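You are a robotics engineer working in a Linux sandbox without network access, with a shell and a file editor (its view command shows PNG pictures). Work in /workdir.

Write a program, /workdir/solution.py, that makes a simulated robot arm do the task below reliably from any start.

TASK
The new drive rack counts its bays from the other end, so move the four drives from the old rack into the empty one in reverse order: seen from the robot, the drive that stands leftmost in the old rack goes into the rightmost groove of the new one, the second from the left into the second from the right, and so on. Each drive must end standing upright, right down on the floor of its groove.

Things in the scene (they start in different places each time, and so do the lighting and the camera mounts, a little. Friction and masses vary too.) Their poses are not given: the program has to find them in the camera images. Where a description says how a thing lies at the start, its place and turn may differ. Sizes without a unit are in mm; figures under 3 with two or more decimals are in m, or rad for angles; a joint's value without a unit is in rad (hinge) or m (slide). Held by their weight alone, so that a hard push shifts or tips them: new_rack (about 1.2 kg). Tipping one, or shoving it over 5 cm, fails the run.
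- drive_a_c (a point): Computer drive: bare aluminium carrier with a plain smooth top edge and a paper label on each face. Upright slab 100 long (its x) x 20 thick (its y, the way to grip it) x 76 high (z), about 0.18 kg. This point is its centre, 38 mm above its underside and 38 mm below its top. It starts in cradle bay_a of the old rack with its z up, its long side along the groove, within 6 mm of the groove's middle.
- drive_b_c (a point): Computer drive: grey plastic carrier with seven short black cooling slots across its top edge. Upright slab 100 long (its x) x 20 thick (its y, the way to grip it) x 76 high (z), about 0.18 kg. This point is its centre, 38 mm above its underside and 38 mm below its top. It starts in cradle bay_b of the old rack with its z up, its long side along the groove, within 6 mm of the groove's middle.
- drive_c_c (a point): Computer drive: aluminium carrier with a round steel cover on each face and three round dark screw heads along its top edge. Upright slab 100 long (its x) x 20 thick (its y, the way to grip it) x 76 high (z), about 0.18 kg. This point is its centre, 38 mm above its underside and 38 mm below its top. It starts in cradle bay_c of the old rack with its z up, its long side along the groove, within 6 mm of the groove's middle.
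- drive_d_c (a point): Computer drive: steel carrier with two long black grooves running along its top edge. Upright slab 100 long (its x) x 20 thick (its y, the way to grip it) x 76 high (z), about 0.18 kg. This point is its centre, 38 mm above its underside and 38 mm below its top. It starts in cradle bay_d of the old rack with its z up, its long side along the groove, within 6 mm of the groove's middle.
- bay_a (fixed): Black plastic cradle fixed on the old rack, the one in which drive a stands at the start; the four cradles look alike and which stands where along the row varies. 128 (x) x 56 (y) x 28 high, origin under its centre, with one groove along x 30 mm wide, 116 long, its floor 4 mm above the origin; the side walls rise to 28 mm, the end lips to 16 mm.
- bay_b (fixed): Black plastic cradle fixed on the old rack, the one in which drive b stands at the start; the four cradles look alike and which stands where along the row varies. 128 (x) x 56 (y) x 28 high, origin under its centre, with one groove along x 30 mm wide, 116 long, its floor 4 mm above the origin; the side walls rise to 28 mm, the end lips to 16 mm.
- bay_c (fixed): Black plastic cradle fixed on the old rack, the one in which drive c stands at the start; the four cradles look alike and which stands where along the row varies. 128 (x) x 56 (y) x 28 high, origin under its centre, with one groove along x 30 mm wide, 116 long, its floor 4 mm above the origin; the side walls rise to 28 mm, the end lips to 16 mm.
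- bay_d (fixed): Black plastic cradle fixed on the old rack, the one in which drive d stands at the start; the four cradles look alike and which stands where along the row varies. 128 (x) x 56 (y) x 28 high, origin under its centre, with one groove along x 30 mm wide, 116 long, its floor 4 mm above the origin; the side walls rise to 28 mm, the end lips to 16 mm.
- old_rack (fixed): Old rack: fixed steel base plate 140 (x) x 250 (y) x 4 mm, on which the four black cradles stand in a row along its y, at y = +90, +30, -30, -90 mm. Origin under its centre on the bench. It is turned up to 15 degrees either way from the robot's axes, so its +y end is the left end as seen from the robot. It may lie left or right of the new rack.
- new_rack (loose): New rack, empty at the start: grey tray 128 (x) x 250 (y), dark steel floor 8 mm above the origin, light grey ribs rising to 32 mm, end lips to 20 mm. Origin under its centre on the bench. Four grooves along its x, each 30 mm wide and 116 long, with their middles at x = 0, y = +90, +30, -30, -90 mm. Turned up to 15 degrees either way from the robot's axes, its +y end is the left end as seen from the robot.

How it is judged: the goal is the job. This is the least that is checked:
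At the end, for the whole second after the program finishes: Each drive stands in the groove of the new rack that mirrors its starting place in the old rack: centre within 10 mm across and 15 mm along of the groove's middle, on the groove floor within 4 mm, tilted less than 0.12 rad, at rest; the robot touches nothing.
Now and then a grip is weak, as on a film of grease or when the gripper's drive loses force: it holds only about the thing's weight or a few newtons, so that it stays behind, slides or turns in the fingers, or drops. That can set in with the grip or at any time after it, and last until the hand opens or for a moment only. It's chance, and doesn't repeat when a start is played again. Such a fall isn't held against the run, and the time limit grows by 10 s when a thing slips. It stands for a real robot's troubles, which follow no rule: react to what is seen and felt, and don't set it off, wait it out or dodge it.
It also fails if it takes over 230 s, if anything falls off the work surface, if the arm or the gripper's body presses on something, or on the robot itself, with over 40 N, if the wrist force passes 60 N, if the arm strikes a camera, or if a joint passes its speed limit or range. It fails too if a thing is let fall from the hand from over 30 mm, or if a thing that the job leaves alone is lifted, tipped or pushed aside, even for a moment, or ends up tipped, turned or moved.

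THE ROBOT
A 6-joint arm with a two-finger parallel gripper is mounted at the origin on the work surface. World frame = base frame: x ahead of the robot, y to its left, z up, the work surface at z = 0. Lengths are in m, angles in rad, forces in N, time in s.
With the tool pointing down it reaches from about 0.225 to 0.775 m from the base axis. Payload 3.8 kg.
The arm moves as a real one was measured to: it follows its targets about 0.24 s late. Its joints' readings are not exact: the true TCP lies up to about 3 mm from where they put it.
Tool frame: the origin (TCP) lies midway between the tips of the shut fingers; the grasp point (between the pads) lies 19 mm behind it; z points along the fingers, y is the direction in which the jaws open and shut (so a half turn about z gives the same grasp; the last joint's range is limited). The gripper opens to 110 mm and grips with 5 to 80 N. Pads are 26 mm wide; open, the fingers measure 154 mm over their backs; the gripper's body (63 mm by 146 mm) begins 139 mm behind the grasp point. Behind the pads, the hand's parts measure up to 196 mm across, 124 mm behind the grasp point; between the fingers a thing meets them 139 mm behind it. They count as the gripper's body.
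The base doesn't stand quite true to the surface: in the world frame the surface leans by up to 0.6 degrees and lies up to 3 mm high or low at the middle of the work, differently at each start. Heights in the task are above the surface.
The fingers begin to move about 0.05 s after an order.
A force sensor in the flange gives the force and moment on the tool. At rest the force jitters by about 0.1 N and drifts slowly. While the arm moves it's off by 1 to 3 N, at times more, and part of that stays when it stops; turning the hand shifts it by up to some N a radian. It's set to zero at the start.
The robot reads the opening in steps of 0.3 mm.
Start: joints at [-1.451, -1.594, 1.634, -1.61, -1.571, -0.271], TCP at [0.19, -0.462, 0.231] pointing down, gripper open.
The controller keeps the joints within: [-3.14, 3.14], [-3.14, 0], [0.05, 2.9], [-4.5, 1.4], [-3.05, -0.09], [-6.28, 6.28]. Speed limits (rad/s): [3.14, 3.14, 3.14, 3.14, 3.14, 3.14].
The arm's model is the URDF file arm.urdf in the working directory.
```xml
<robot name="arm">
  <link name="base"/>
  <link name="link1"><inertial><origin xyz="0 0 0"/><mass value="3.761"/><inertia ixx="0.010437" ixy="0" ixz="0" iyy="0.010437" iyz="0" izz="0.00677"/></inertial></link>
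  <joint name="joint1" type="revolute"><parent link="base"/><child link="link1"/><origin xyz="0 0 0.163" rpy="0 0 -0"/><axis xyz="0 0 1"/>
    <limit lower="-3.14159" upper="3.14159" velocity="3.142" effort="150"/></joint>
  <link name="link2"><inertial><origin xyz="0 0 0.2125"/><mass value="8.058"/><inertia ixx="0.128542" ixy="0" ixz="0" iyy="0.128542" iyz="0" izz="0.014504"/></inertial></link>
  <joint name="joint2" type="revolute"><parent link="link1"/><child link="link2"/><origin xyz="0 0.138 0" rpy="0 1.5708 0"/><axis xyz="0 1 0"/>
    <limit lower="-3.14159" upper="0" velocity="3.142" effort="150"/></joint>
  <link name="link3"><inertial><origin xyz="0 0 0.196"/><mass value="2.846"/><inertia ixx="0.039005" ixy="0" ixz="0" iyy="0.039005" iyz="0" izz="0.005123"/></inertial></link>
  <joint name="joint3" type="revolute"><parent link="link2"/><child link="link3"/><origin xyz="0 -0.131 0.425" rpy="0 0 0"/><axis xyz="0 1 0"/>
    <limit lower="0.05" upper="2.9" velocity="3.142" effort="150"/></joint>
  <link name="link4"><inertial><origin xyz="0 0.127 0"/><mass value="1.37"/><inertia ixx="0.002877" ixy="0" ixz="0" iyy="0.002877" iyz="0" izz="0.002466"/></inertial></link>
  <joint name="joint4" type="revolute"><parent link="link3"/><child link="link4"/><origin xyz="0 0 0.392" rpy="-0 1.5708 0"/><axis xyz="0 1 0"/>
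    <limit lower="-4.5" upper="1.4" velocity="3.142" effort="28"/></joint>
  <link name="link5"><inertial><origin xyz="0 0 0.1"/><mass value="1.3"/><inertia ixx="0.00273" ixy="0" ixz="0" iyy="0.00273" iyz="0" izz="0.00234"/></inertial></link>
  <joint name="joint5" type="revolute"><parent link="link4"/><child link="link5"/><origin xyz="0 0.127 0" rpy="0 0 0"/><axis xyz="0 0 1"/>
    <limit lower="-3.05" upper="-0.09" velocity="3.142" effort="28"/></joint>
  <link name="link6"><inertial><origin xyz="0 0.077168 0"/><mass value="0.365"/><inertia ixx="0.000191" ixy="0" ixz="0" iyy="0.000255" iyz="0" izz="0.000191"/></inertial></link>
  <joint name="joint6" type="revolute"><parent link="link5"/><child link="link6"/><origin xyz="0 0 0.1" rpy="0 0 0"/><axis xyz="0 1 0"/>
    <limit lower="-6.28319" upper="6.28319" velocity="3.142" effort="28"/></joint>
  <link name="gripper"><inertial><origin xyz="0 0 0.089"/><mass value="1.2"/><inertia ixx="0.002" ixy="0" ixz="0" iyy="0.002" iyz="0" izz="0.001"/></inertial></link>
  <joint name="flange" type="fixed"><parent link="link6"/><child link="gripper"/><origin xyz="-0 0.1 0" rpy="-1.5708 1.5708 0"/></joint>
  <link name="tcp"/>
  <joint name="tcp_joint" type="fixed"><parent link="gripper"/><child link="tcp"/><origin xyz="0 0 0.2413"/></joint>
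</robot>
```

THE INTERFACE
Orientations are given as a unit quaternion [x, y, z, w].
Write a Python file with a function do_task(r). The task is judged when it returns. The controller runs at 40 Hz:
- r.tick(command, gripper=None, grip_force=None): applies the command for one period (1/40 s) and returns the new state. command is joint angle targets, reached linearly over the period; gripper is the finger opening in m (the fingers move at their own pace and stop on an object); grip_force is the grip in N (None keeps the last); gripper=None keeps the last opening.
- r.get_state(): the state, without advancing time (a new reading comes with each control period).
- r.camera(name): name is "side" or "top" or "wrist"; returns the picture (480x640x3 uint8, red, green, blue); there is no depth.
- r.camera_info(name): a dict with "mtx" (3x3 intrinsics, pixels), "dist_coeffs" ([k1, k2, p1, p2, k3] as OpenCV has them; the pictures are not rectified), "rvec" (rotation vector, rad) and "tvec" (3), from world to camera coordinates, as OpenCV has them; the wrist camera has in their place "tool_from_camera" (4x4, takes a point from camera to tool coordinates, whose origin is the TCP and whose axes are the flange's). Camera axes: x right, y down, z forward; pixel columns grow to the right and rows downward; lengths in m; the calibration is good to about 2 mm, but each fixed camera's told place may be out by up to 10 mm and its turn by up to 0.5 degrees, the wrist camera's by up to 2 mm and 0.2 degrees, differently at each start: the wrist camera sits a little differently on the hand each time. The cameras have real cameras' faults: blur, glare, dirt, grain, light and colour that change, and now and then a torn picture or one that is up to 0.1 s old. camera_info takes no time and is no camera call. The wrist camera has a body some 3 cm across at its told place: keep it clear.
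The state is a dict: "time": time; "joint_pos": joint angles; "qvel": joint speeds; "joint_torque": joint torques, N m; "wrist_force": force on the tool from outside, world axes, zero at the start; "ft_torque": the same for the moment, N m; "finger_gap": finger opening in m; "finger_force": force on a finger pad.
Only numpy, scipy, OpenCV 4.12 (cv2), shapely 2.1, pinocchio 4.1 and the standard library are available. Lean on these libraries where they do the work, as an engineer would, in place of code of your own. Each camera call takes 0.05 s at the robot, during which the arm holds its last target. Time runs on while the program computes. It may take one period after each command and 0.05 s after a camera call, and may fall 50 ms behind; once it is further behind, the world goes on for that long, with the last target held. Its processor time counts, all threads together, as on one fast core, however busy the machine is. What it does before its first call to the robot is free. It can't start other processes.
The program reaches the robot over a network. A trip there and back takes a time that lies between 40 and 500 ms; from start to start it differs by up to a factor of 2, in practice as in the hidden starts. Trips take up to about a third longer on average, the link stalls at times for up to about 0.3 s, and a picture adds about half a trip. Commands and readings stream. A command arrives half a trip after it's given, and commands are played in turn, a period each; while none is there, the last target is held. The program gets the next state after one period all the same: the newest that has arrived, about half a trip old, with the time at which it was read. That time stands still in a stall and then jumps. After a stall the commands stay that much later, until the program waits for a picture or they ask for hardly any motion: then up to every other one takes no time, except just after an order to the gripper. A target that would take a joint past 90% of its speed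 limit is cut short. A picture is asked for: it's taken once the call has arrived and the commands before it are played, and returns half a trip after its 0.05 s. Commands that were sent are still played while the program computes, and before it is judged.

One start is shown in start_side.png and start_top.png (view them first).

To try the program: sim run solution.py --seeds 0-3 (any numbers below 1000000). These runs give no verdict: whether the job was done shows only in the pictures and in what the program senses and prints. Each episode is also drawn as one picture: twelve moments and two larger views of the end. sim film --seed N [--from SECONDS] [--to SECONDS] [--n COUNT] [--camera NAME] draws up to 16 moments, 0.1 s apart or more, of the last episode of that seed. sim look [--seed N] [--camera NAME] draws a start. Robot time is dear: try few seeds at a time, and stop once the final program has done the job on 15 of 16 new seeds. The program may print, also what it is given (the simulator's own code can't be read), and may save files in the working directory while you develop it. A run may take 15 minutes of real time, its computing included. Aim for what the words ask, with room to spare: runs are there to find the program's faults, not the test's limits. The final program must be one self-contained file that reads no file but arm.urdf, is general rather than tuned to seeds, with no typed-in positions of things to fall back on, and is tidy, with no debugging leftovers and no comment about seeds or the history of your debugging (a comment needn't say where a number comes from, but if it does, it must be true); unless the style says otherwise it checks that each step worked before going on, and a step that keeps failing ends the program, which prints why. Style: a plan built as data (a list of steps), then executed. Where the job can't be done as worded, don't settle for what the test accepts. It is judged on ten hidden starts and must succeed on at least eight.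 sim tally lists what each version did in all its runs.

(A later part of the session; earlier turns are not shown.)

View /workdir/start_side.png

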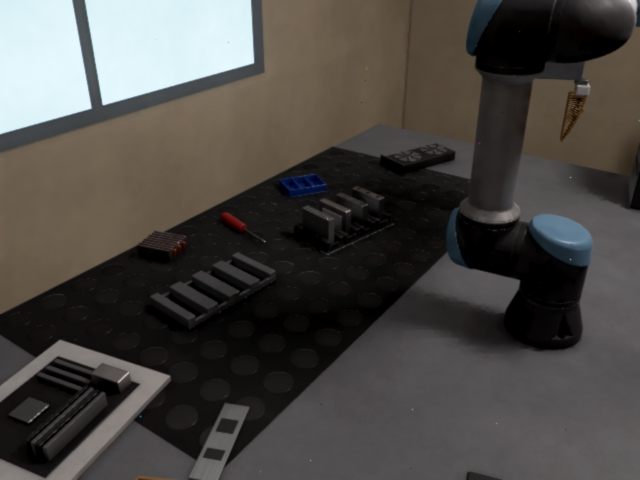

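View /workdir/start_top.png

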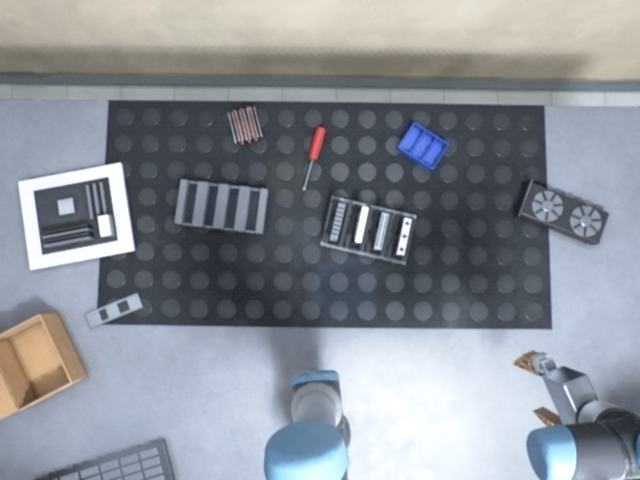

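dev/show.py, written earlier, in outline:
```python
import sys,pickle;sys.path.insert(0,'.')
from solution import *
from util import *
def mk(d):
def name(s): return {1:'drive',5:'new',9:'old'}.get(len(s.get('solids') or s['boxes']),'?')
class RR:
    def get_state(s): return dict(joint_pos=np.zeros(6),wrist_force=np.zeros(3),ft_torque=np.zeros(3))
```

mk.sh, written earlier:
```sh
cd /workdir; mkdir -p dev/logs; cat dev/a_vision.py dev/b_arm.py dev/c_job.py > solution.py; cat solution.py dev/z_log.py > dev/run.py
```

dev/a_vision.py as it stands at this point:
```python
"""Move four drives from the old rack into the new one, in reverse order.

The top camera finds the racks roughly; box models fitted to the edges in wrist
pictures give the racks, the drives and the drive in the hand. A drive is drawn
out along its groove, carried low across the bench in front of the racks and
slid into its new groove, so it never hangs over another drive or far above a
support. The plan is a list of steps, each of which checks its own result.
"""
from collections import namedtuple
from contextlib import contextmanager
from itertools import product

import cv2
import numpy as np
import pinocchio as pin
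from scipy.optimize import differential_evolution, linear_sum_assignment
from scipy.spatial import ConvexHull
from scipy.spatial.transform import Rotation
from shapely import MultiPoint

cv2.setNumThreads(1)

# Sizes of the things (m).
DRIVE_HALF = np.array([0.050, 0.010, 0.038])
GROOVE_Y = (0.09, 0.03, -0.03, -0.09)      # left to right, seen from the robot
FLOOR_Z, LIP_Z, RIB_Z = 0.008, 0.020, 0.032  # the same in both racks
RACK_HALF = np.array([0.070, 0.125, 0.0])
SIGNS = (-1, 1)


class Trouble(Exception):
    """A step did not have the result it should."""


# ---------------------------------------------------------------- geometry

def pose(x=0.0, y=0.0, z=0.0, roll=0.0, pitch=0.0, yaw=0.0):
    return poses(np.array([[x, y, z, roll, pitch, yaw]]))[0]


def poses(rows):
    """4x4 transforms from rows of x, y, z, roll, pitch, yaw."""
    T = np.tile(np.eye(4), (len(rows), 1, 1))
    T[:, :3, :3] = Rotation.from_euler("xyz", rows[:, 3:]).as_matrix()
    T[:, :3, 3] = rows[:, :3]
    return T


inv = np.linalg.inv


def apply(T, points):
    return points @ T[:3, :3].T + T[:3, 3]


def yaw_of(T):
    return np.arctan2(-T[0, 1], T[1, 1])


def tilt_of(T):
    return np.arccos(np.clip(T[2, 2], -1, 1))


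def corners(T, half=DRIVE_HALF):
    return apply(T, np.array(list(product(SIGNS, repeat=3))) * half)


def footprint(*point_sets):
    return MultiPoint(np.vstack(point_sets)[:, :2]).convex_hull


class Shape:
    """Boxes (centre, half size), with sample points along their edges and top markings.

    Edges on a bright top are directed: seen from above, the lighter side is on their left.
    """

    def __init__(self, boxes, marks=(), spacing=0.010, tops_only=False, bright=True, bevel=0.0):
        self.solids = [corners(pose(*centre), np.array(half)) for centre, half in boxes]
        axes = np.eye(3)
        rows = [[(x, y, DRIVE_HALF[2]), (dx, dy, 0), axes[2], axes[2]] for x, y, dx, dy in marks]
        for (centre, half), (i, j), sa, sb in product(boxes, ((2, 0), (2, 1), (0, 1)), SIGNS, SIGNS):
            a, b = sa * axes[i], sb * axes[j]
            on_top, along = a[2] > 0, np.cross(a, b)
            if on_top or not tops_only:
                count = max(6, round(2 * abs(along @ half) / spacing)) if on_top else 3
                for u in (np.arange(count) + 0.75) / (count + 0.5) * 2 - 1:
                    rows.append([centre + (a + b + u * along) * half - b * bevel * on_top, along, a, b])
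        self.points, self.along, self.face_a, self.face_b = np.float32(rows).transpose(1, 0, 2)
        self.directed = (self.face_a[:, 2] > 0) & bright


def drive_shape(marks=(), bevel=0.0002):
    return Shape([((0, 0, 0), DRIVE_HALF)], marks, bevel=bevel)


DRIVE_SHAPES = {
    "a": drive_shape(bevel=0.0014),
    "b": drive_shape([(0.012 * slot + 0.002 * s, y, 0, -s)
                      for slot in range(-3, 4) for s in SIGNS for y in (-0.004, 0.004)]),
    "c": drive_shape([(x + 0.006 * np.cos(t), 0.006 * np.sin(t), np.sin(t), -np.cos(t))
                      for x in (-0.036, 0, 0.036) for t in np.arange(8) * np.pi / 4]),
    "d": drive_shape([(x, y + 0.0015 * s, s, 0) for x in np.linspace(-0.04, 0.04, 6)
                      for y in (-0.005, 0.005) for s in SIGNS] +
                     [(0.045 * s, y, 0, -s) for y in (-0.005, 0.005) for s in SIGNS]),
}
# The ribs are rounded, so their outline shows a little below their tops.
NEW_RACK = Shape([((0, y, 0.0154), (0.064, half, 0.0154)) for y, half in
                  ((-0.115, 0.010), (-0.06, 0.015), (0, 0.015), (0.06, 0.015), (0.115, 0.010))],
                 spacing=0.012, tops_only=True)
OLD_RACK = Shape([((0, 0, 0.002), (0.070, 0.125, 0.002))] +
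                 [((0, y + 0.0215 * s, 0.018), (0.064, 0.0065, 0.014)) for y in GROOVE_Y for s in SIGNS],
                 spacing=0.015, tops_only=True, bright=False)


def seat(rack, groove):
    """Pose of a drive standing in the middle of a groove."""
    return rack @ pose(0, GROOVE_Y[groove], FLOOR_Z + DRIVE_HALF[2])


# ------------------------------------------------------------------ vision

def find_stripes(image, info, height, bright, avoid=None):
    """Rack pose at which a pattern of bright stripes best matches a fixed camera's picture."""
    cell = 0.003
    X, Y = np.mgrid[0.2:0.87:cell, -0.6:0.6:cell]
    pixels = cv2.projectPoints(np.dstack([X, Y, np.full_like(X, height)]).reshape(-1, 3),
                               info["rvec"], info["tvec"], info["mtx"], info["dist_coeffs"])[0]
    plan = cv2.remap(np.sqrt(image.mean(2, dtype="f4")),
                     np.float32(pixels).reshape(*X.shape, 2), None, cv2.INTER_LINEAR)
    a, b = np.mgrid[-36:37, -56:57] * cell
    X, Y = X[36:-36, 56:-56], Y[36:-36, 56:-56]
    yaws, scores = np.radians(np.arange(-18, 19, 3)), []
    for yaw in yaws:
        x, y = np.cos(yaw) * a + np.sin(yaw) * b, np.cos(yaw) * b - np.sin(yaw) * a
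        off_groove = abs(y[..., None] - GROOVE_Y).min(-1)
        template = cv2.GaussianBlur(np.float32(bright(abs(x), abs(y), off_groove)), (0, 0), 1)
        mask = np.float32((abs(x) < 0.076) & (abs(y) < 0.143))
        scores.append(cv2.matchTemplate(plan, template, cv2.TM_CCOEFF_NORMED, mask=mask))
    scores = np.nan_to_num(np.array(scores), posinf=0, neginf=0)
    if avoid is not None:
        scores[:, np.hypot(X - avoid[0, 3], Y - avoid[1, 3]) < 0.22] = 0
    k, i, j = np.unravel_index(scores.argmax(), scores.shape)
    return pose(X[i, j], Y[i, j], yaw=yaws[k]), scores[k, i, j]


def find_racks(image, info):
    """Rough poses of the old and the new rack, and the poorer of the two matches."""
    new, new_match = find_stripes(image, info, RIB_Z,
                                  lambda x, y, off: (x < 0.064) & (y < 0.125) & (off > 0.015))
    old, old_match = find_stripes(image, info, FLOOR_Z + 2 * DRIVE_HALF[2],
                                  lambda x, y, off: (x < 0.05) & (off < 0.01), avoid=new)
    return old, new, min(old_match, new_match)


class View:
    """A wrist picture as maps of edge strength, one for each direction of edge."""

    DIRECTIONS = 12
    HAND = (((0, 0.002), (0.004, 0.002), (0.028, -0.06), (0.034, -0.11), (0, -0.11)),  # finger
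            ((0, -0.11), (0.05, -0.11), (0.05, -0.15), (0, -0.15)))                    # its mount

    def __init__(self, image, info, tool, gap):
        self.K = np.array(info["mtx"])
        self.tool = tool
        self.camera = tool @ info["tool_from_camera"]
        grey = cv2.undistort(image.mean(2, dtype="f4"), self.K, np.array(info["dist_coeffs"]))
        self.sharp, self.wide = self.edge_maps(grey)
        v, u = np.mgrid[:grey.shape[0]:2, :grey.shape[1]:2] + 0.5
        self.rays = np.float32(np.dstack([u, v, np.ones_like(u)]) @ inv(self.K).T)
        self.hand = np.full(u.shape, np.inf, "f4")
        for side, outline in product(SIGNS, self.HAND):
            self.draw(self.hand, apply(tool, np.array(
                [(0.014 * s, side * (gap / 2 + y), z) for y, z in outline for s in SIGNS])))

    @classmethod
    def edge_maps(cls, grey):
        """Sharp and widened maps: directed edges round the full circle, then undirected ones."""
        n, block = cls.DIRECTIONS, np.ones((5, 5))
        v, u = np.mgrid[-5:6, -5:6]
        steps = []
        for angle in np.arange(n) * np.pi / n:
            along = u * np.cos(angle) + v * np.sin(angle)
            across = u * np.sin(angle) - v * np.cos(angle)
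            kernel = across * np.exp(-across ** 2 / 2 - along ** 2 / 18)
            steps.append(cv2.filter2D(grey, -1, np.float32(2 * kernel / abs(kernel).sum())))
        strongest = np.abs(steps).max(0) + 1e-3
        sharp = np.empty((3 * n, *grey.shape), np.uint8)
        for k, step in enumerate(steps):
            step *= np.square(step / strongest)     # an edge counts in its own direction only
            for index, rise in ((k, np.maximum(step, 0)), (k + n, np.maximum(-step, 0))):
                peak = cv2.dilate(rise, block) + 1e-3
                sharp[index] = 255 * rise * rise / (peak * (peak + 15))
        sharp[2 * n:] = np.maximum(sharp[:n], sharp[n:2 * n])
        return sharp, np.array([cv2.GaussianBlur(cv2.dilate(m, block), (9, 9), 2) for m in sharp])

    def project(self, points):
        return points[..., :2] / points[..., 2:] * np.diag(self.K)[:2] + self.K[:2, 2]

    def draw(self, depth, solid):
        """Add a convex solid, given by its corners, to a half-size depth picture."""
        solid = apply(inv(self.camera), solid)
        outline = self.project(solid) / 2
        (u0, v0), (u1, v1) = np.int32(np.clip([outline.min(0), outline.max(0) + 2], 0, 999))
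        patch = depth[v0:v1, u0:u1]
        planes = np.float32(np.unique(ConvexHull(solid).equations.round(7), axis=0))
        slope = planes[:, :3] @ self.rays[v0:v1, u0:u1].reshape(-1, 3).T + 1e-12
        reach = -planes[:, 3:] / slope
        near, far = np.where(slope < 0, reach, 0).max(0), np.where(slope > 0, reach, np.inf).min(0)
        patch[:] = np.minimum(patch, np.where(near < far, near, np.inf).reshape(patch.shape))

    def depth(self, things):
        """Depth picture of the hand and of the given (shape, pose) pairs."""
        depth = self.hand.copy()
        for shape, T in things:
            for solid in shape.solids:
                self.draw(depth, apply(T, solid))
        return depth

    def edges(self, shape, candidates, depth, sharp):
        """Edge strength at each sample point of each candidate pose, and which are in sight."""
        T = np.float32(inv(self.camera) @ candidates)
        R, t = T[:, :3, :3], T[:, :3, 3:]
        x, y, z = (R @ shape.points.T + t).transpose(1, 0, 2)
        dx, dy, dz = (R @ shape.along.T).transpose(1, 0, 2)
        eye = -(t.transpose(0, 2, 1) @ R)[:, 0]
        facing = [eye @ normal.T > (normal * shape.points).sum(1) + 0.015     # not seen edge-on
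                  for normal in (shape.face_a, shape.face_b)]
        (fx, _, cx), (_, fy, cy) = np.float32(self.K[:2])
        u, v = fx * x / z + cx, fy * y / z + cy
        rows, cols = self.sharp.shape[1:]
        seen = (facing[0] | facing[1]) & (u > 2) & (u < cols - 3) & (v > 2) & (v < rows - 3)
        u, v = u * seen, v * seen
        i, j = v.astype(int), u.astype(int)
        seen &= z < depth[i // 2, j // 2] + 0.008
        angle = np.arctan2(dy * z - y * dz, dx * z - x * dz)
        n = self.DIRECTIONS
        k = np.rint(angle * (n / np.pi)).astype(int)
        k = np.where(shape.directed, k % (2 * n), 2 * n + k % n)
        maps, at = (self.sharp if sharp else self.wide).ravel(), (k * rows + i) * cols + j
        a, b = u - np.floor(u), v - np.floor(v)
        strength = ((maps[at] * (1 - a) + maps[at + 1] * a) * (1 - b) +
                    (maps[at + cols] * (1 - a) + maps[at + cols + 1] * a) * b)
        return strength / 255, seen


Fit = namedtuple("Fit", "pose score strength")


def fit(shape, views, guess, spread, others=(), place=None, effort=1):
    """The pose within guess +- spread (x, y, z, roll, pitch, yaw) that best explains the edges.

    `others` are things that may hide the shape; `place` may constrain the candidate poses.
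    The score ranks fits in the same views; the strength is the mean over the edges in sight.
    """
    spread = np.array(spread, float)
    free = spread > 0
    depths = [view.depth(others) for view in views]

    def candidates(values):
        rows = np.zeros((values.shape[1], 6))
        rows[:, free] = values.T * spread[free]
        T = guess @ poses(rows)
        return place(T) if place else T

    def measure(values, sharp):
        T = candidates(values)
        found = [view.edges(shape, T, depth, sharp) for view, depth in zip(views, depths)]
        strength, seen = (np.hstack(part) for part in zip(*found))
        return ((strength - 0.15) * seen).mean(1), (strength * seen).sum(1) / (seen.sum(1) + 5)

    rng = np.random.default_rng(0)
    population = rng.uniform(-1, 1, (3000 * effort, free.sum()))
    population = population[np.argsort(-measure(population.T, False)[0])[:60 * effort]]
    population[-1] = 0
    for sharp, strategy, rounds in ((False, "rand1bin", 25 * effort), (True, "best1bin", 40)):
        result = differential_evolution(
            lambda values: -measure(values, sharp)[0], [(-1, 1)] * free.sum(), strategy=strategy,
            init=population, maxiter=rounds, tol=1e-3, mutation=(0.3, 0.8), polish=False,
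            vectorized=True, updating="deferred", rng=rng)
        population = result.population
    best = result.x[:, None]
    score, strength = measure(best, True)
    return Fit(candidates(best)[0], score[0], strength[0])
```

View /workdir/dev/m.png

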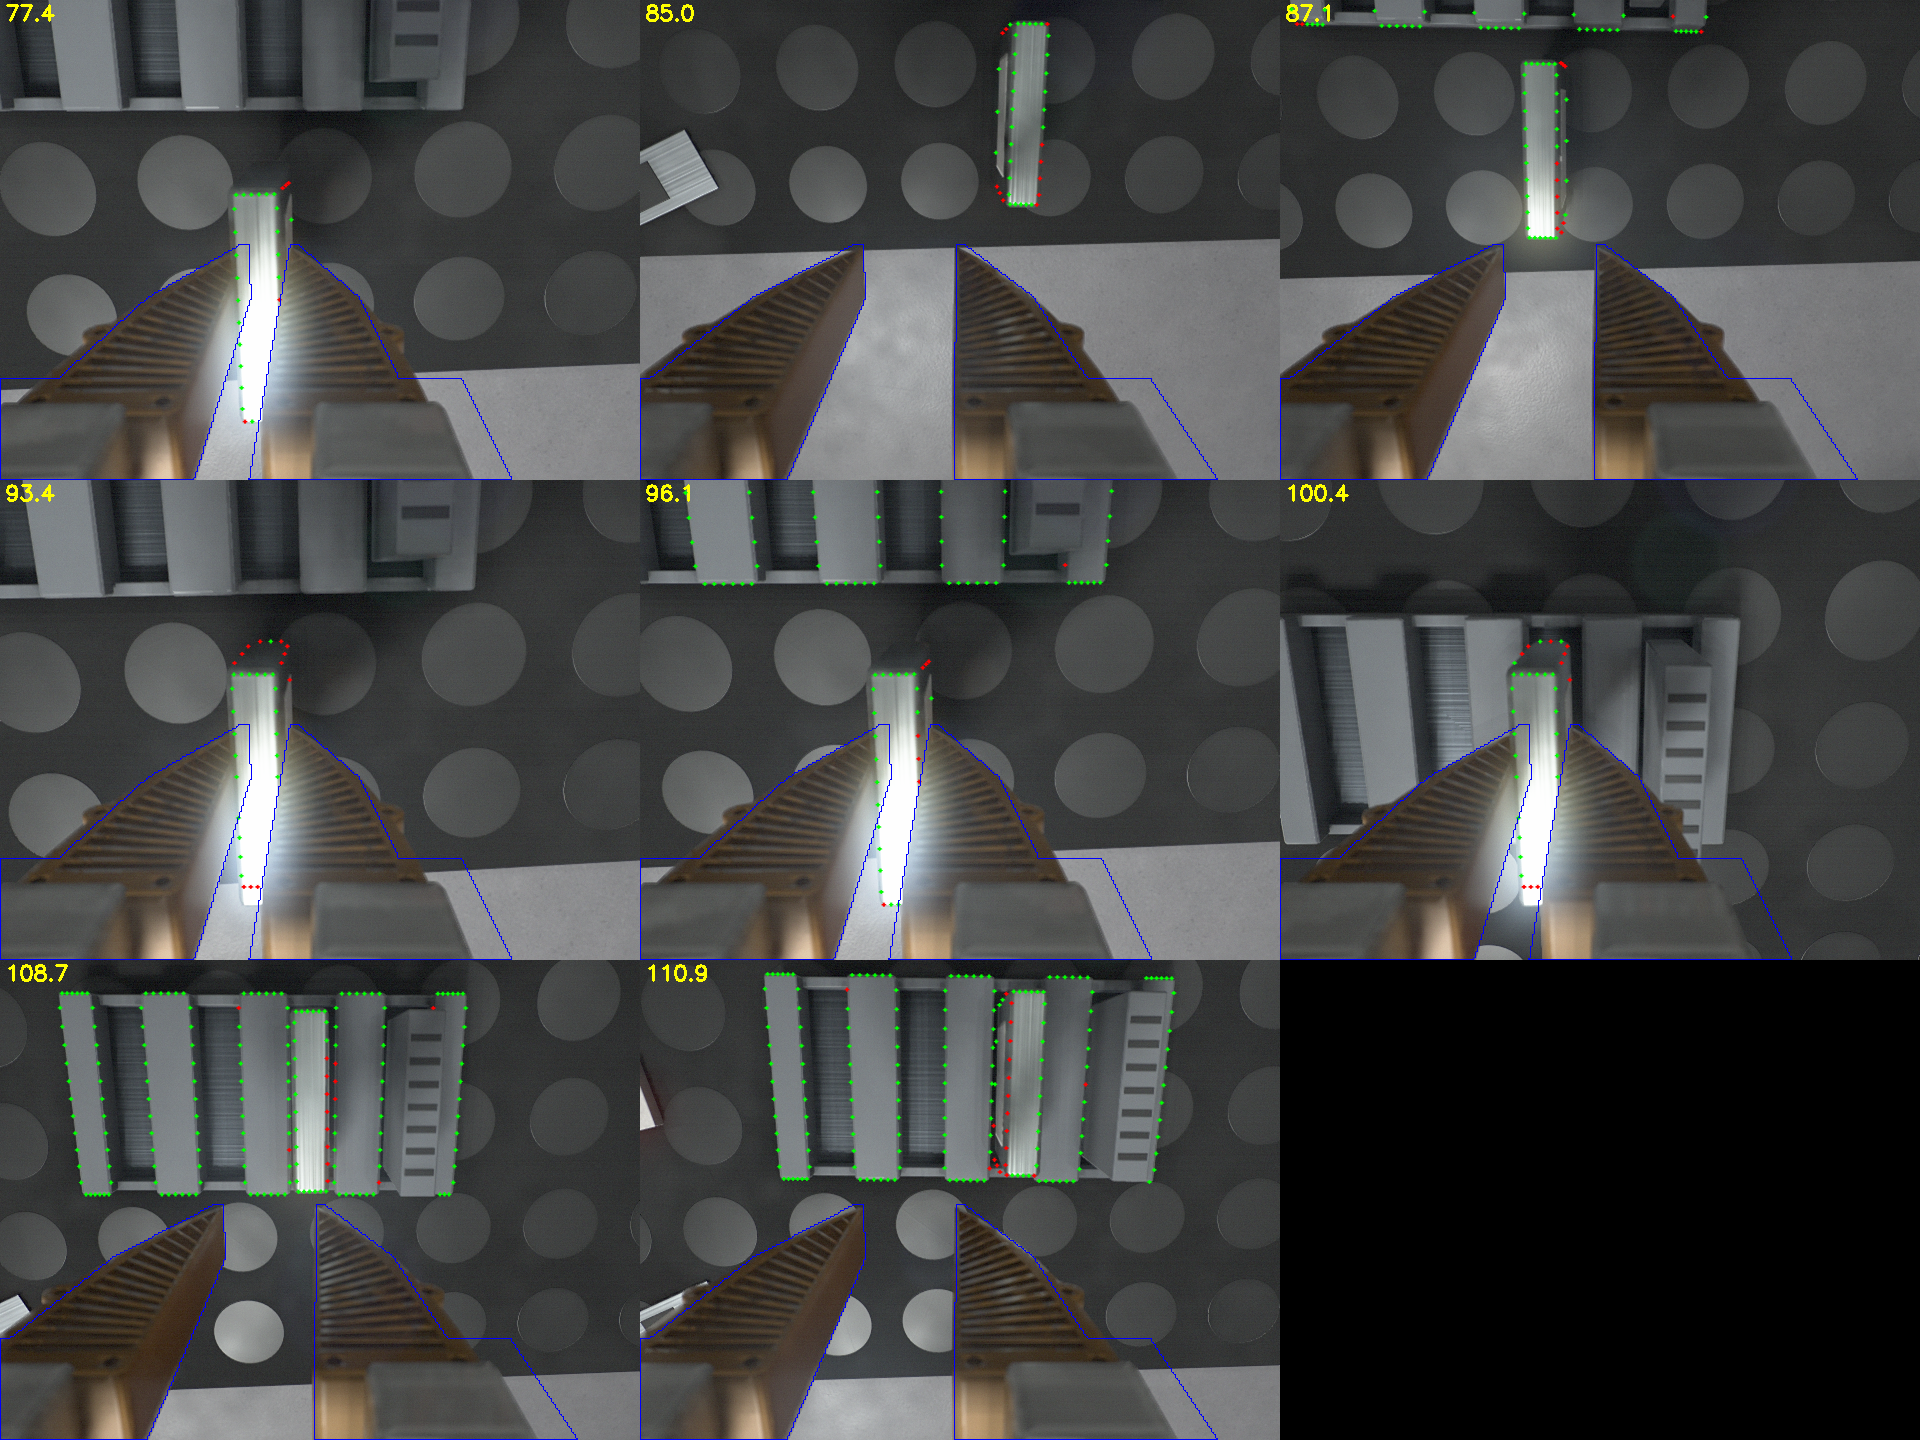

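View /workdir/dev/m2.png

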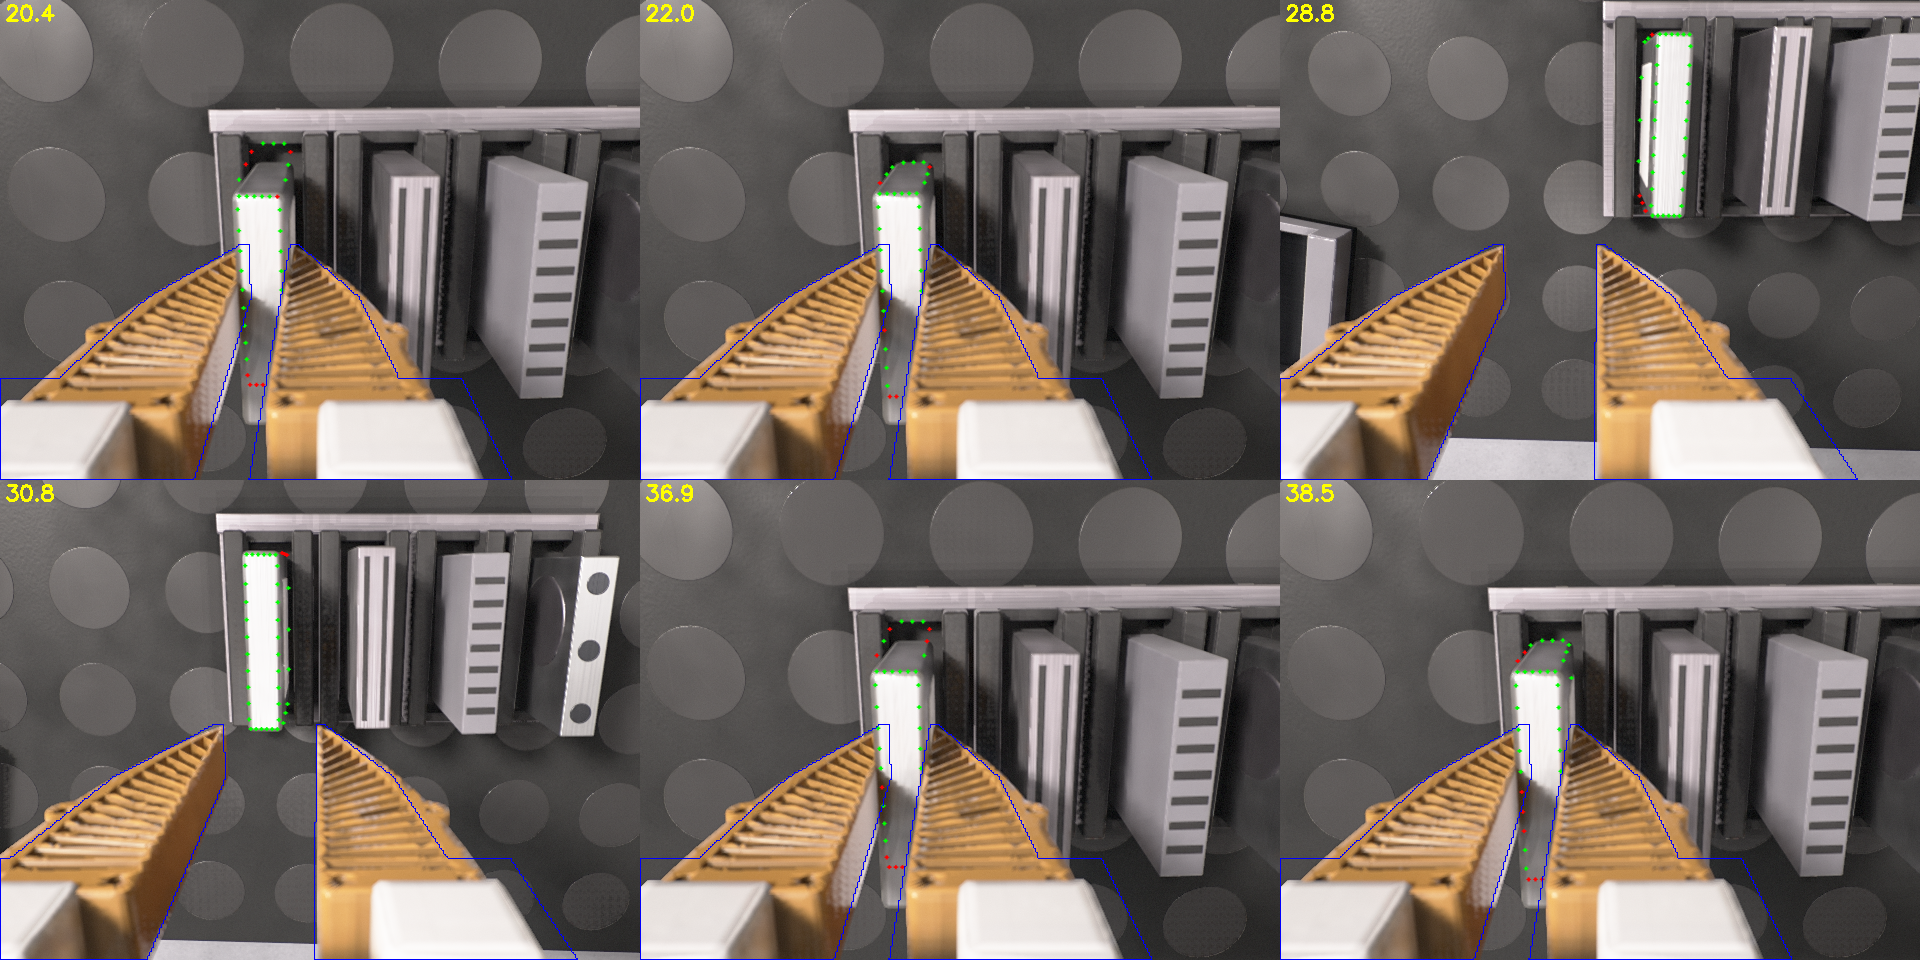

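```bash
cd /workdir; python3 - <<'E'
s=open('dev/a_vision.py').read()
a=s.index('class Shape:');b=s.index('def seat(')
s=s[:a]+'''class Shape:
    """Boxes (centre, half size), with sample points along their edges and top markings.

    `samples`: points on each top edge across x, on each top edge along x, on each other edge.
    `bevel`: by how much rounded edges shrink the top face. Edges on a bright top are directed:
    seen from above, the lighter side is on their left.
    """

    def __init__(self, boxes, samples, marks=(), bevel=(0, 0, 0), bright=True):
        self.solids = [corners(pose(*centre), np.array(half)) for centre, half in boxes]
        axes = np.eye(3)
        rows = [[(x, y, DRIVE_HALF[2]), (dx, dy, 0), axes[2], axes[2]] for x, y, dx, dy in marks]
        for (centre, half), (i, j), sa, sb in product(boxes, ((2, 0), (2, 1), (0, 1)), SIGNS, SIGNS):
            a, b = sa * axes[i], sb * axes[j]
            on_top, along = a[2] > 0, np.cross(a, b)
            count = samples[j if on_top else 2]
            for u in (np.arange(count) + 0.5) / max(count, 1) * 1.7 - 0.85:
                size = half - np.array(bevel) * on_top
                rows.append([centre + (a + b + u * along) * size, along, a, b])
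        self.points, self.along, self.face_a, self.face_b = np.float32(rows).transpose(1, 0, 2)
        self.directed = (self.face_a[:, 2] > 0) & bright


def drive_shape(name, in_hand=False):
    """In the hand, a drive's ends tell most, and its rear end may show against anything."""
    shape = Shape([((0, 0, 0), DRIVE_HALF)], (20, 6, 1) if in_hand else (8, 10, 3), **DRIVE_TOPS[name])
    if in_hand:
        shape.directed &= shape.face_b[:, 0] >= 0
    return shape


DRIVE_TOPS = {
    "a": dict(bevel=(0.0016, 0.002, 0)),
    "b": dict(marks=[(0.012 * slot + 0.002 * s, y, 0, -s)
                     for slot in range(-3, 4) for s in SIGNS for y in (-0.004, 0.004)]),
    "c": dict(marks=[(x + 0.006 * np.cos(t), 0.006 * np.sin(t), np.sin(t), -np.cos(t))
                     for x in (-0.036, 0, 0.036) for t in np.arange(8) * np.pi / 4]),
    "d": dict(marks=[(x, y + 0.0015 * s, s, 0) for x in np.linspace(-0.04, 0.04, 6)
                     for y in (-0.005, 0.005) for s in SIGNS] +
                    [(0.045 * s, y, 0, -s) for y in (-0.005, 0.005) for s in SIGNS]),
}
# The ribs are rounded, so their outline shows a little below their tops.
NEW_RACK = Shape([((0, y, 0.0154), (0.064, half, 0.0154)) for y, half in
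                  ((-0.115, 0.010), (-0.06, 0.015), (0, 0.015), (0.06, 0.015), (0.115, 0.010))],
                 samples=(6, 11, 0))
OLD_RACK = Shape([((0, y + 0.0215 * s, 0.018), (0.064, 0.0065, 0.0135)) for y in GROOVE_Y for s in SIGNS],
                 samples=(4, 9, 0), bright=False)


'''+s[b:]
open('dev/a_vision.py','w').write(s)
E
sh dev/mk.sh; sed -i "s/9:'old'/9:'old',8:'old'/" dev/show.py
cat > dev/t4.py <<'E'
from show import *
import sys
def kind(s):
    n=len(s['points']);m=int((s['face_b'][:,2]>0).sum())
    return 'a' if m==0 else 'c' if m==24 else 'b' if s['along'][0][0]==0 else 'd'
if __name__=='__main__':
 for n in sys.argv[1:]:
    L=load(n);done=set();print(n)
    for f in L['fits']:
        k,T,g=f['views'][0]
        if name(f['shape'])=='old':
            V=[View(L['im'][k][2],L['info']['wrist'],T,g) for k,T,g in f['views']]
            for vs in(V[:1],V[1:],V):
                F=fit(OLD_RACK,vs,f['guess'],(.006,.003,0,0,0,.03),[(mk(a),b) for a,b in f['others']][2:]);print('old',p6(inv(f['guess'])@F.pose),'%.2f %.2f'%F[1:])
        if name(f['shape'])!='drive' or g>.03 or k in done: continue
        done.add(k);v=View(L['im'][k][2],L['info']['wrist'],T,g);K=kind(f['shape']);S=drive_shape(K,True);E=T@inv(GRASP)
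        N=fit(S,[v],E,(.004,.004,.004,0,0,0));F=fit(S,[v],N.pose,(.025,.0007,.03,0,.5,0),effort=2)
        e=[v.project(apply(inv(v.camera)@X.pose,np.array([[.05,0,.038],[-.05,0,.038]])))[:,1] for X in(N,F)]
        print('%5.1f'%L['im'][k][1]['time'],K,p6(inv(E)@N.pose)[:22],'%.2f %.2f'%N[1:],p6(inv(N.pose)@F.pose),'%+.3f'%(F.score-N.score),(e[1]-e[0]).round())
E
OMP_NUM_THREADS=1 python3 dev/t4.py 8850177 8843751 8839652 8843271; python3 dev/show.py 8850177 st 157 166 12
```

```text
8850177
old [  -0.8    0.6    0.0 |   0.0   0.0  -0.6] 0.19 0.39
old [  -0.8    0.6    0.0 |   0.0   0.0  -0.6] 0.19 0.40
old [  -0.8    0.6    0.0 |   0.0   0.0  -0.6] 0.19 0.40
 22.2 b [  -0.3    0.1    0.2  0.29 0.52 [  -0.3    0.1   -0.4 |   0.0   0.3  -0.0] +0.008 [0. 0.]
 29.8 b [  -0.3    0.1   -0.1  0.20 0.39 [  -0.7    0.1   -0.7 |  -0.0   0.6   0.0] +0.008 [0. 0.]
 33.9 b [  -0.3    0.5    0.2  0.21 0.41 [  -1.7    0.3   -2.1 |   0.0   1.4   0.0] +0.014 [0. 0.]
 49.5 a [   0.6    0.0    0.2  0.30 0.53 [  -2.3    0.5   -2.9 |   0.0   2.0  -0.0] +0.014 [0. 0.]
 51.2 a [   0.6    0.0    0.2  0.30 0.53 [  -2.2    0.5   -2.8 |   0.0   2.0  -0.0] +0.012 [0. 0.]
 66.6 a [   0.4    0.1    1.3  0.29 0.52 [  -2.9    0.7   -3.7 |  -0.0   2.6  -0.0] +0.007 [0. 0.]
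 75.7 a [  -0.5    0.2   -1.1  0.29 0.52 [  -2.3    0.4   -2.8 |  -0.0   2.1   0.0] +0.012 [0. 0.]
 77.4 a [  -0.5    0.2   -1.1  0.30 0.53 [  -3.9    0.7   -4.8 |  -0.0   3.5   0.0] +0.010 [0. 0.]
 93.4 a [  -0.2    0.5    1.7  0.26 0.48 [  -3.7    0.3   -4.5 |  -0.0   3.8  -0.0] +0.026 [-1.  0.]
 96.1 a [   0.3    0.4    2.4  0.26 0.47 [  -3.3    0.3   -4.1 |  -0.0   2.9   0.0] +0.029 [0. 0.]
100.4 a [   0.3    0.4    2.4  0.26 0.47 [  -3.7    0.4   -4.6 |   0.0   3.3   0.0] +0.025 [0. 0.]
121.7 d [  -0.1   -0.0    1.0  0.34 0.60 [  -3.2    0.7   -4.1 |   0.0   2.8  -0.0] +0.009 [ 0. -0.]
131.6 d [  -0.6    0.0    0.4  0.31 0.55 [  -3.0    0.6   -3.8 |  -0.0   3.2  -0.0] +0.020 [-1.  0.]
135.8 d [  -0.1   -0.0    1.0  0.33 0.58 [   0.0   -0.0    0.0 |  -0.0  -0.0   0.0] +0.000 [0. 0.]
160.1 c [   2.6   -2.6   -3.9  0.11 0.30 [   3.3    0.7   -6.6 |   0.0  -5.3   0.0] +0.052 [ -0. -17.]
161.8 c [   2.6   -2.6   -4.0  0.12 0.30 [   3.2    0.7   -6.8 |   0.0  -5.2  -0.0] +0.051 [ -0. -16.]
177.2 c [   3.0   -2.6   -4.0  0.12 0.31 [   8.6    0.7  -10.1 |   0.0 -11.7  -0.0] +0.060 [  0. -33.]
178.9 c [   3.0   -2.5   -4.0  0.12 0.31 [   3.1    0.7   -7.1 |  -0.0  -5.2   0.0] +0.057 [ -0. -17.]
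194.3 c [  -0.1   -0.0    1.0  0.36 0.61 [  -0.7    0.2   -0.9 |   0.0   0.6  -0.0] +0.008 [-0.  0.]
205.1 c [  -0.1   -0.1    1.0  0.27 0.50 [  -2.8    0.7   -3.5 |   0.0   2.5  -0.0] +0.022 [0. 0.]
209.2 c [  -0.1   -0.1    1.0  0.29 0.52 [  -0.7    0.2   -0.9 |   0.0   0.6  -0.0] +0.010 [0. 0.]
8843751
old [  -0.6    0.2    0.0 |   0.0   0.0   0.1] 0.12 0.29
old [  -1.0   -0.2    0.0 |   0.0   0.0  -0.1] 0.10 0.26
old [  -0.7   -0.0    0.0 |   0.0   0.0   0.1] 0.10 0.28
 18.9 c [  -0.5   -1.8   -0.7  0.33 0.60 [  -0.3    0.1   -0.4 |  -0.0   0.2   0.0] +0.002 [-0. -0.]
 28.2 c [  -0.5   -1.6   -0.7  0.28 0.53 [   0.3   -0.1    0.4 |   0.0  -0.3   0.0] +0.000 [ 0. -0.]
 32.4 c [  -0.5   -1.7   -0.7  0.27 0.51 [  -0.3    0.0   -0.4 |   0.0   0.2   0.0] +0.002 [0. 0.]
 47.9 a [   0.6   -0.4    0.2  0.23 0.44 [  16.8   -0.7  -10.0 |  -0.0  25.9  -0.0] +0.068 [-83. -73.]
 56.4 a [   0.6   -0.3    0.3  0.18 0.38 [ -14.8    0.2  -12.4 |   0.0  20.7   0.0] +0.027 [-4.  1.]
 60.5 a [   0.4   -0.1   -0.6  0.19 0.38 [ -17.1    0.3  -15.3 |   0.0  19.7   0.0] +0.018 [1. 2.]
 80.7 d [   0.0   -1.7   -0.0  0.35 0.62 [  -0.2    0.0   -0.2 |   0.0   0.2   0.0] +0.002 [-0.  0.]
 88.5 d [   0.0   -1.7   -0.0  0.37 0.64 [  -0.2    0.0   -0.3 |   0.0   0.2  -0.0] +0.001 [-0. -0.]
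 92.6 d [   0.0   -1.7   -0.0  0.34 0.60 [  -0.2    0.0   -0.2 |  -0.0   0.2   0.0] +0.002 [-0.  0.]
113.9 b [   0.4   -1.5   -0.2  0.34 0.59 [  -0.1    0.0   -0.1 |  -0.0   0.1   0.0] +0.001 [-0.  0.]
121.0 b [   0.4   -1.5   -0.2  0.34 0.59 [  -0.1    0.0   -0.1 |  -0.0   0.1  -0.0] +0.001 [-0.  0.]
125.1 b [   0.4   -1.5   -0.2  0.31 0.56 [  -0.1    0.0   -0.1 |   0.0   0.1  -0.0] +0.001 [-0. -0.]
8839652
old [   0.8    1.0    0.0 |   0.0   0.0  -0.5] 0.19 0.37
old [   0.6    1.2    0.0 |   0.0   0.0  -0.5] 0.19 0.38
old [   0.7    1.2    0.0 |   0.0   0.0  -0.5] 0.18 0.38
 20.4 a [  -0.9   -1.9    0.2  0.23 0.46 [  -0.2    0.2   -0.3 |  -0.0   0.2  -0.0] +0.003 [0. 0.]
 22.0 a [  -0.9   -0.5    0.2  0.22 0.43 [  -4.7    0.2   -5.8 |  -0.0   4.2   0.0] +0.030 [0. 0.]
 36.9 a [   1.6   -0.5    4.0  0.23 0.44 [  -4.0    0.1   -3.6 |  -0.0   4.2  -0.0] +0.068 [-0.  2.]
 38.5 a [   1.6   -0.8    4.0  0.23 0.45 [  -4.0    0.4   -3.5 |   0.0   4.2  -0.0] +0.063 [-0.  2.]
 53.5 a [   0.6   -0.5    4.0  0.23 0.44 [  -5.7    0.4   -6.9 |   0.0   5.3   0.0] +0.028 [0. 0.]
 55.1 a [   0.6   -0.8    4.0  0.23 0.45 [  -5.6    0.7   -6.8 |   0.0   5.2  -0.0] +0.031 [0. 0.]
 70.0 a [   0.6   -0.5    4.0  0.23 0.44 [  -5.5    0.3   -6.6 |  -0.0   5.0  -0.0] +0.028 [0. 0.]
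 71.6 a [   0.6   -0.5    4.0  0.23 0.44 [  -5.4    0.3   -6.5 |   0.0   5.0   0.0] +0.029 [0. 0.]
8843271
old [  -0.3   -0.3    0.0 |   0.0   0.0   0.0] 0.17 0.35
old [  -0.1   -0.6    0.0 |   0.0   0.0  -0.2] 0.23 0.42
old [  -0.1   -0.6    0.0 |   0.0   0.0  -0.2] 0.20 0.39
 17.1 d [   0.2   -1.1   -1.1  0.37 0.64 [  -0.4    0.0   -0.6 |  -0.0   0.4   0.0] +0.006 [-0.  0.]
 25.4 d [   0.3   -1.3   -0.8  0.30 0.54 [  -1.1    0.2   -1.4 |   0.0   1.0   0.0] +0.005 [-0.  0.]
 29.2 d [   0.4   -1.5   -0.2  0.32 0.57 [  -2.9    0.6   -3.7 |   0.0   2.7  -0.0] +0.011 [-0.  0.]
 43.1 c [  -0.1   -1.1   -0.9  0.33 0.57 [  -1.2    0.0   -1.1 |  -0.0   1.2   0.0] +0.010 [-0.  1.]
 50.6 c [   0.0   -1.6   -0.0  0.28 0.52 [  -1.8    0.5   -2.3 |  -0.0   1.6  -0.0] +0.013 [0. 0.]
 54.4 c [   0.0   -1.7   -0.0  0.29 0.54 [  -0.6    0.2   -0.8 |   0.0   0.5   0.0] +0.009 [-0. -0.]
 67.3 b [  -0.8   -0.9   -2.4  0.21 0.41 [  19.6    0.3  -20.0 |   0.0  14.3   0.0] +0.055 [-80. -76.]
 74.0 b [  -0.3   -1.7   -0.7  0.24 0.46 [  -2.5    0.5   -2.9 |  -0.0   2.1  -0.0] +0.033 [0. 0.]
 77.8 b [  -0.5   -1.9   -0.8  0.23 0.46 [  -2.8    0.5   -3.5 |  -0.0   2.5  -0.0] +0.039 [0. 0.]
 96.3 a [   1.4   -1.8    4.0  0.26 0.50 [  -3.3    0.3   -3.7 |  -0.0   3.0   0.0] +0.040 [0. 1.]
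102.3 a [   0.6   -1.6    2.2  0.27 0.51 [  -1.8    0.1   -2.2 |   0.0   1.6   0.0] +0.024 [0. 0.]
106.1 a [   1.0   -1.8    3.9  0.30 0.56 [  -2.1    0.2   -2.6 |   0.0   1.9  -0.0] +0.023 [0. 0.]
157.02 [ 521.8 -345.9   39.5] cz 34.6 [ 1.8  7.9 -0.1] [ 0.05  0.   -0.14] gap 44.0 f 0.0
157.32 [ 521.8 -345.9   35.1] cz 34.6 [2.  7.  0.1] [ 0.04 -0.01 -0.11] gap 44.0 f 0.0
157.62 [ 521.8 -345.9   34.7] cz 34.6 [1.9 8.4 1.7] [ 0.18  0.12 -0.14] gap 19.2 f 14.0
157.92 [ 521.8 -345.9   34.7] cz 35.1 [2.2 8.2 1.9] [ 0.22  0.14 -0.14] gap 19.2 f 14.0
158.22 [ 521.8 -345.9   34.7] cz 43.7 [1.8 8.7 1.5] [ 0.21  0.16 -0.14] gap 19.2 f 14.0
158.35 [ 521.8 -345.9   34.7] cz 54.1 [1.7 8.4 1.4] [ 0.22  0.15 -0.14] gap 19.2 f 14.0
158.81 [ 521.8 -346.1   37.8] cz 55.8 [ 2.1  7.  -2.2] [ 0.03 -0.02 -0.13] gap 19.2 f 14.0
159.12 [ 521.8 -346.4   42.8] cz 55.8 [ 1.4  8.1 -2.9] [ 0.04 -0.   -0.14] gap 19.2 f 14.0
160.51 [ 522.1 -347.5   55.6] cz 55.8 [ 2.7  7.5 -1.6] [ 0.08 -0.05 -0.14] gap 19.2 f 14.0
160.79 [ 522.1 -347.5   55.6] cz 55.8 [ 2.3  7.4 -1.8] [ 0.07 -0.06 -0.13] gap 19.2 f 14.0
162.18 [ 522.1 -347.5   55.6] cz 55.8 [ 2.   7.5 -1.9] [ 0.06 -0.04 -0.13] gap 19.2 f 14.0
162.47 [ 522.1 -347.5   55.6] cz 55.8 [ 2.1  7.7 -1.7] [ 0.06 -0.06 -0.15] gap 19.2 f 14.0
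162.79 [ 522.1 -347.5   55.6] cz 55.8 [ 2.1  7.4 -1.6] [ 0.08 -0.05 -0.14] gap 19.2 f 14.0
163.07 [ 522.1 -347.5   55.6] cz 54.9 [ 2.2  7.7 -2. ] [ 0.07 -0.06 -0.13] gap 19.2 f 14.0
163.39 [ 522.1 -347.5   55.6] cz 49.9 [ 2.   7.9 -1.8] [ 0.07 -0.05 -0.13] gap 19.2 f 14.0
163.67 [ 522.2 -347.6   55.5] cz 42.8 [1.  8.5 1.7] [ 0.23  0.26 -0.12] gap 19.6 f 6.0
163.99 [ 522.6 -347.9   53.3] cz 37.2 [ 0.2 10.9 12.7] [ 1.    0.6  -0.14] gap 19.6 f 6.0
164.28 [ 522.8 -347.8   48. ] cz 35.8 [ 1.9 10.7 13.9] [ 1.19  0.34 -0.13] gap 19.6 f 6.0
164.57 [ 522.8 -347.7   41.6] cz 35.8 [ 1.1 11.4 13.2] [ 1.31  0.3  -0.15] gap 19.6 f 6.0
164.86 [ 522.8 -347.7   37.8] cz 35.8 [ 0.9 12.3 12.8] [ 1.35  0.29 -0.16] gap 19.6 f 6.0
165.17 [ 522.8 -347.7   37. ] cz 35.8 [ 1.  12.  14.4] [ 1.45  0.42 -0.13] gap 19.6 f 6.0
165.47 [ 522.2 -347.6   35.8] cz 35.8 [1.8 7.8 0.6] [ 0.03  0.   -0.13] gap 22.8 f 0.0
165.78 [ 522.2 -347.6   35.8] cz 36.9 [1.6 7.8 0.7] [ 0.04  0.01 -0.14] gap 43.4 f 0.0
```

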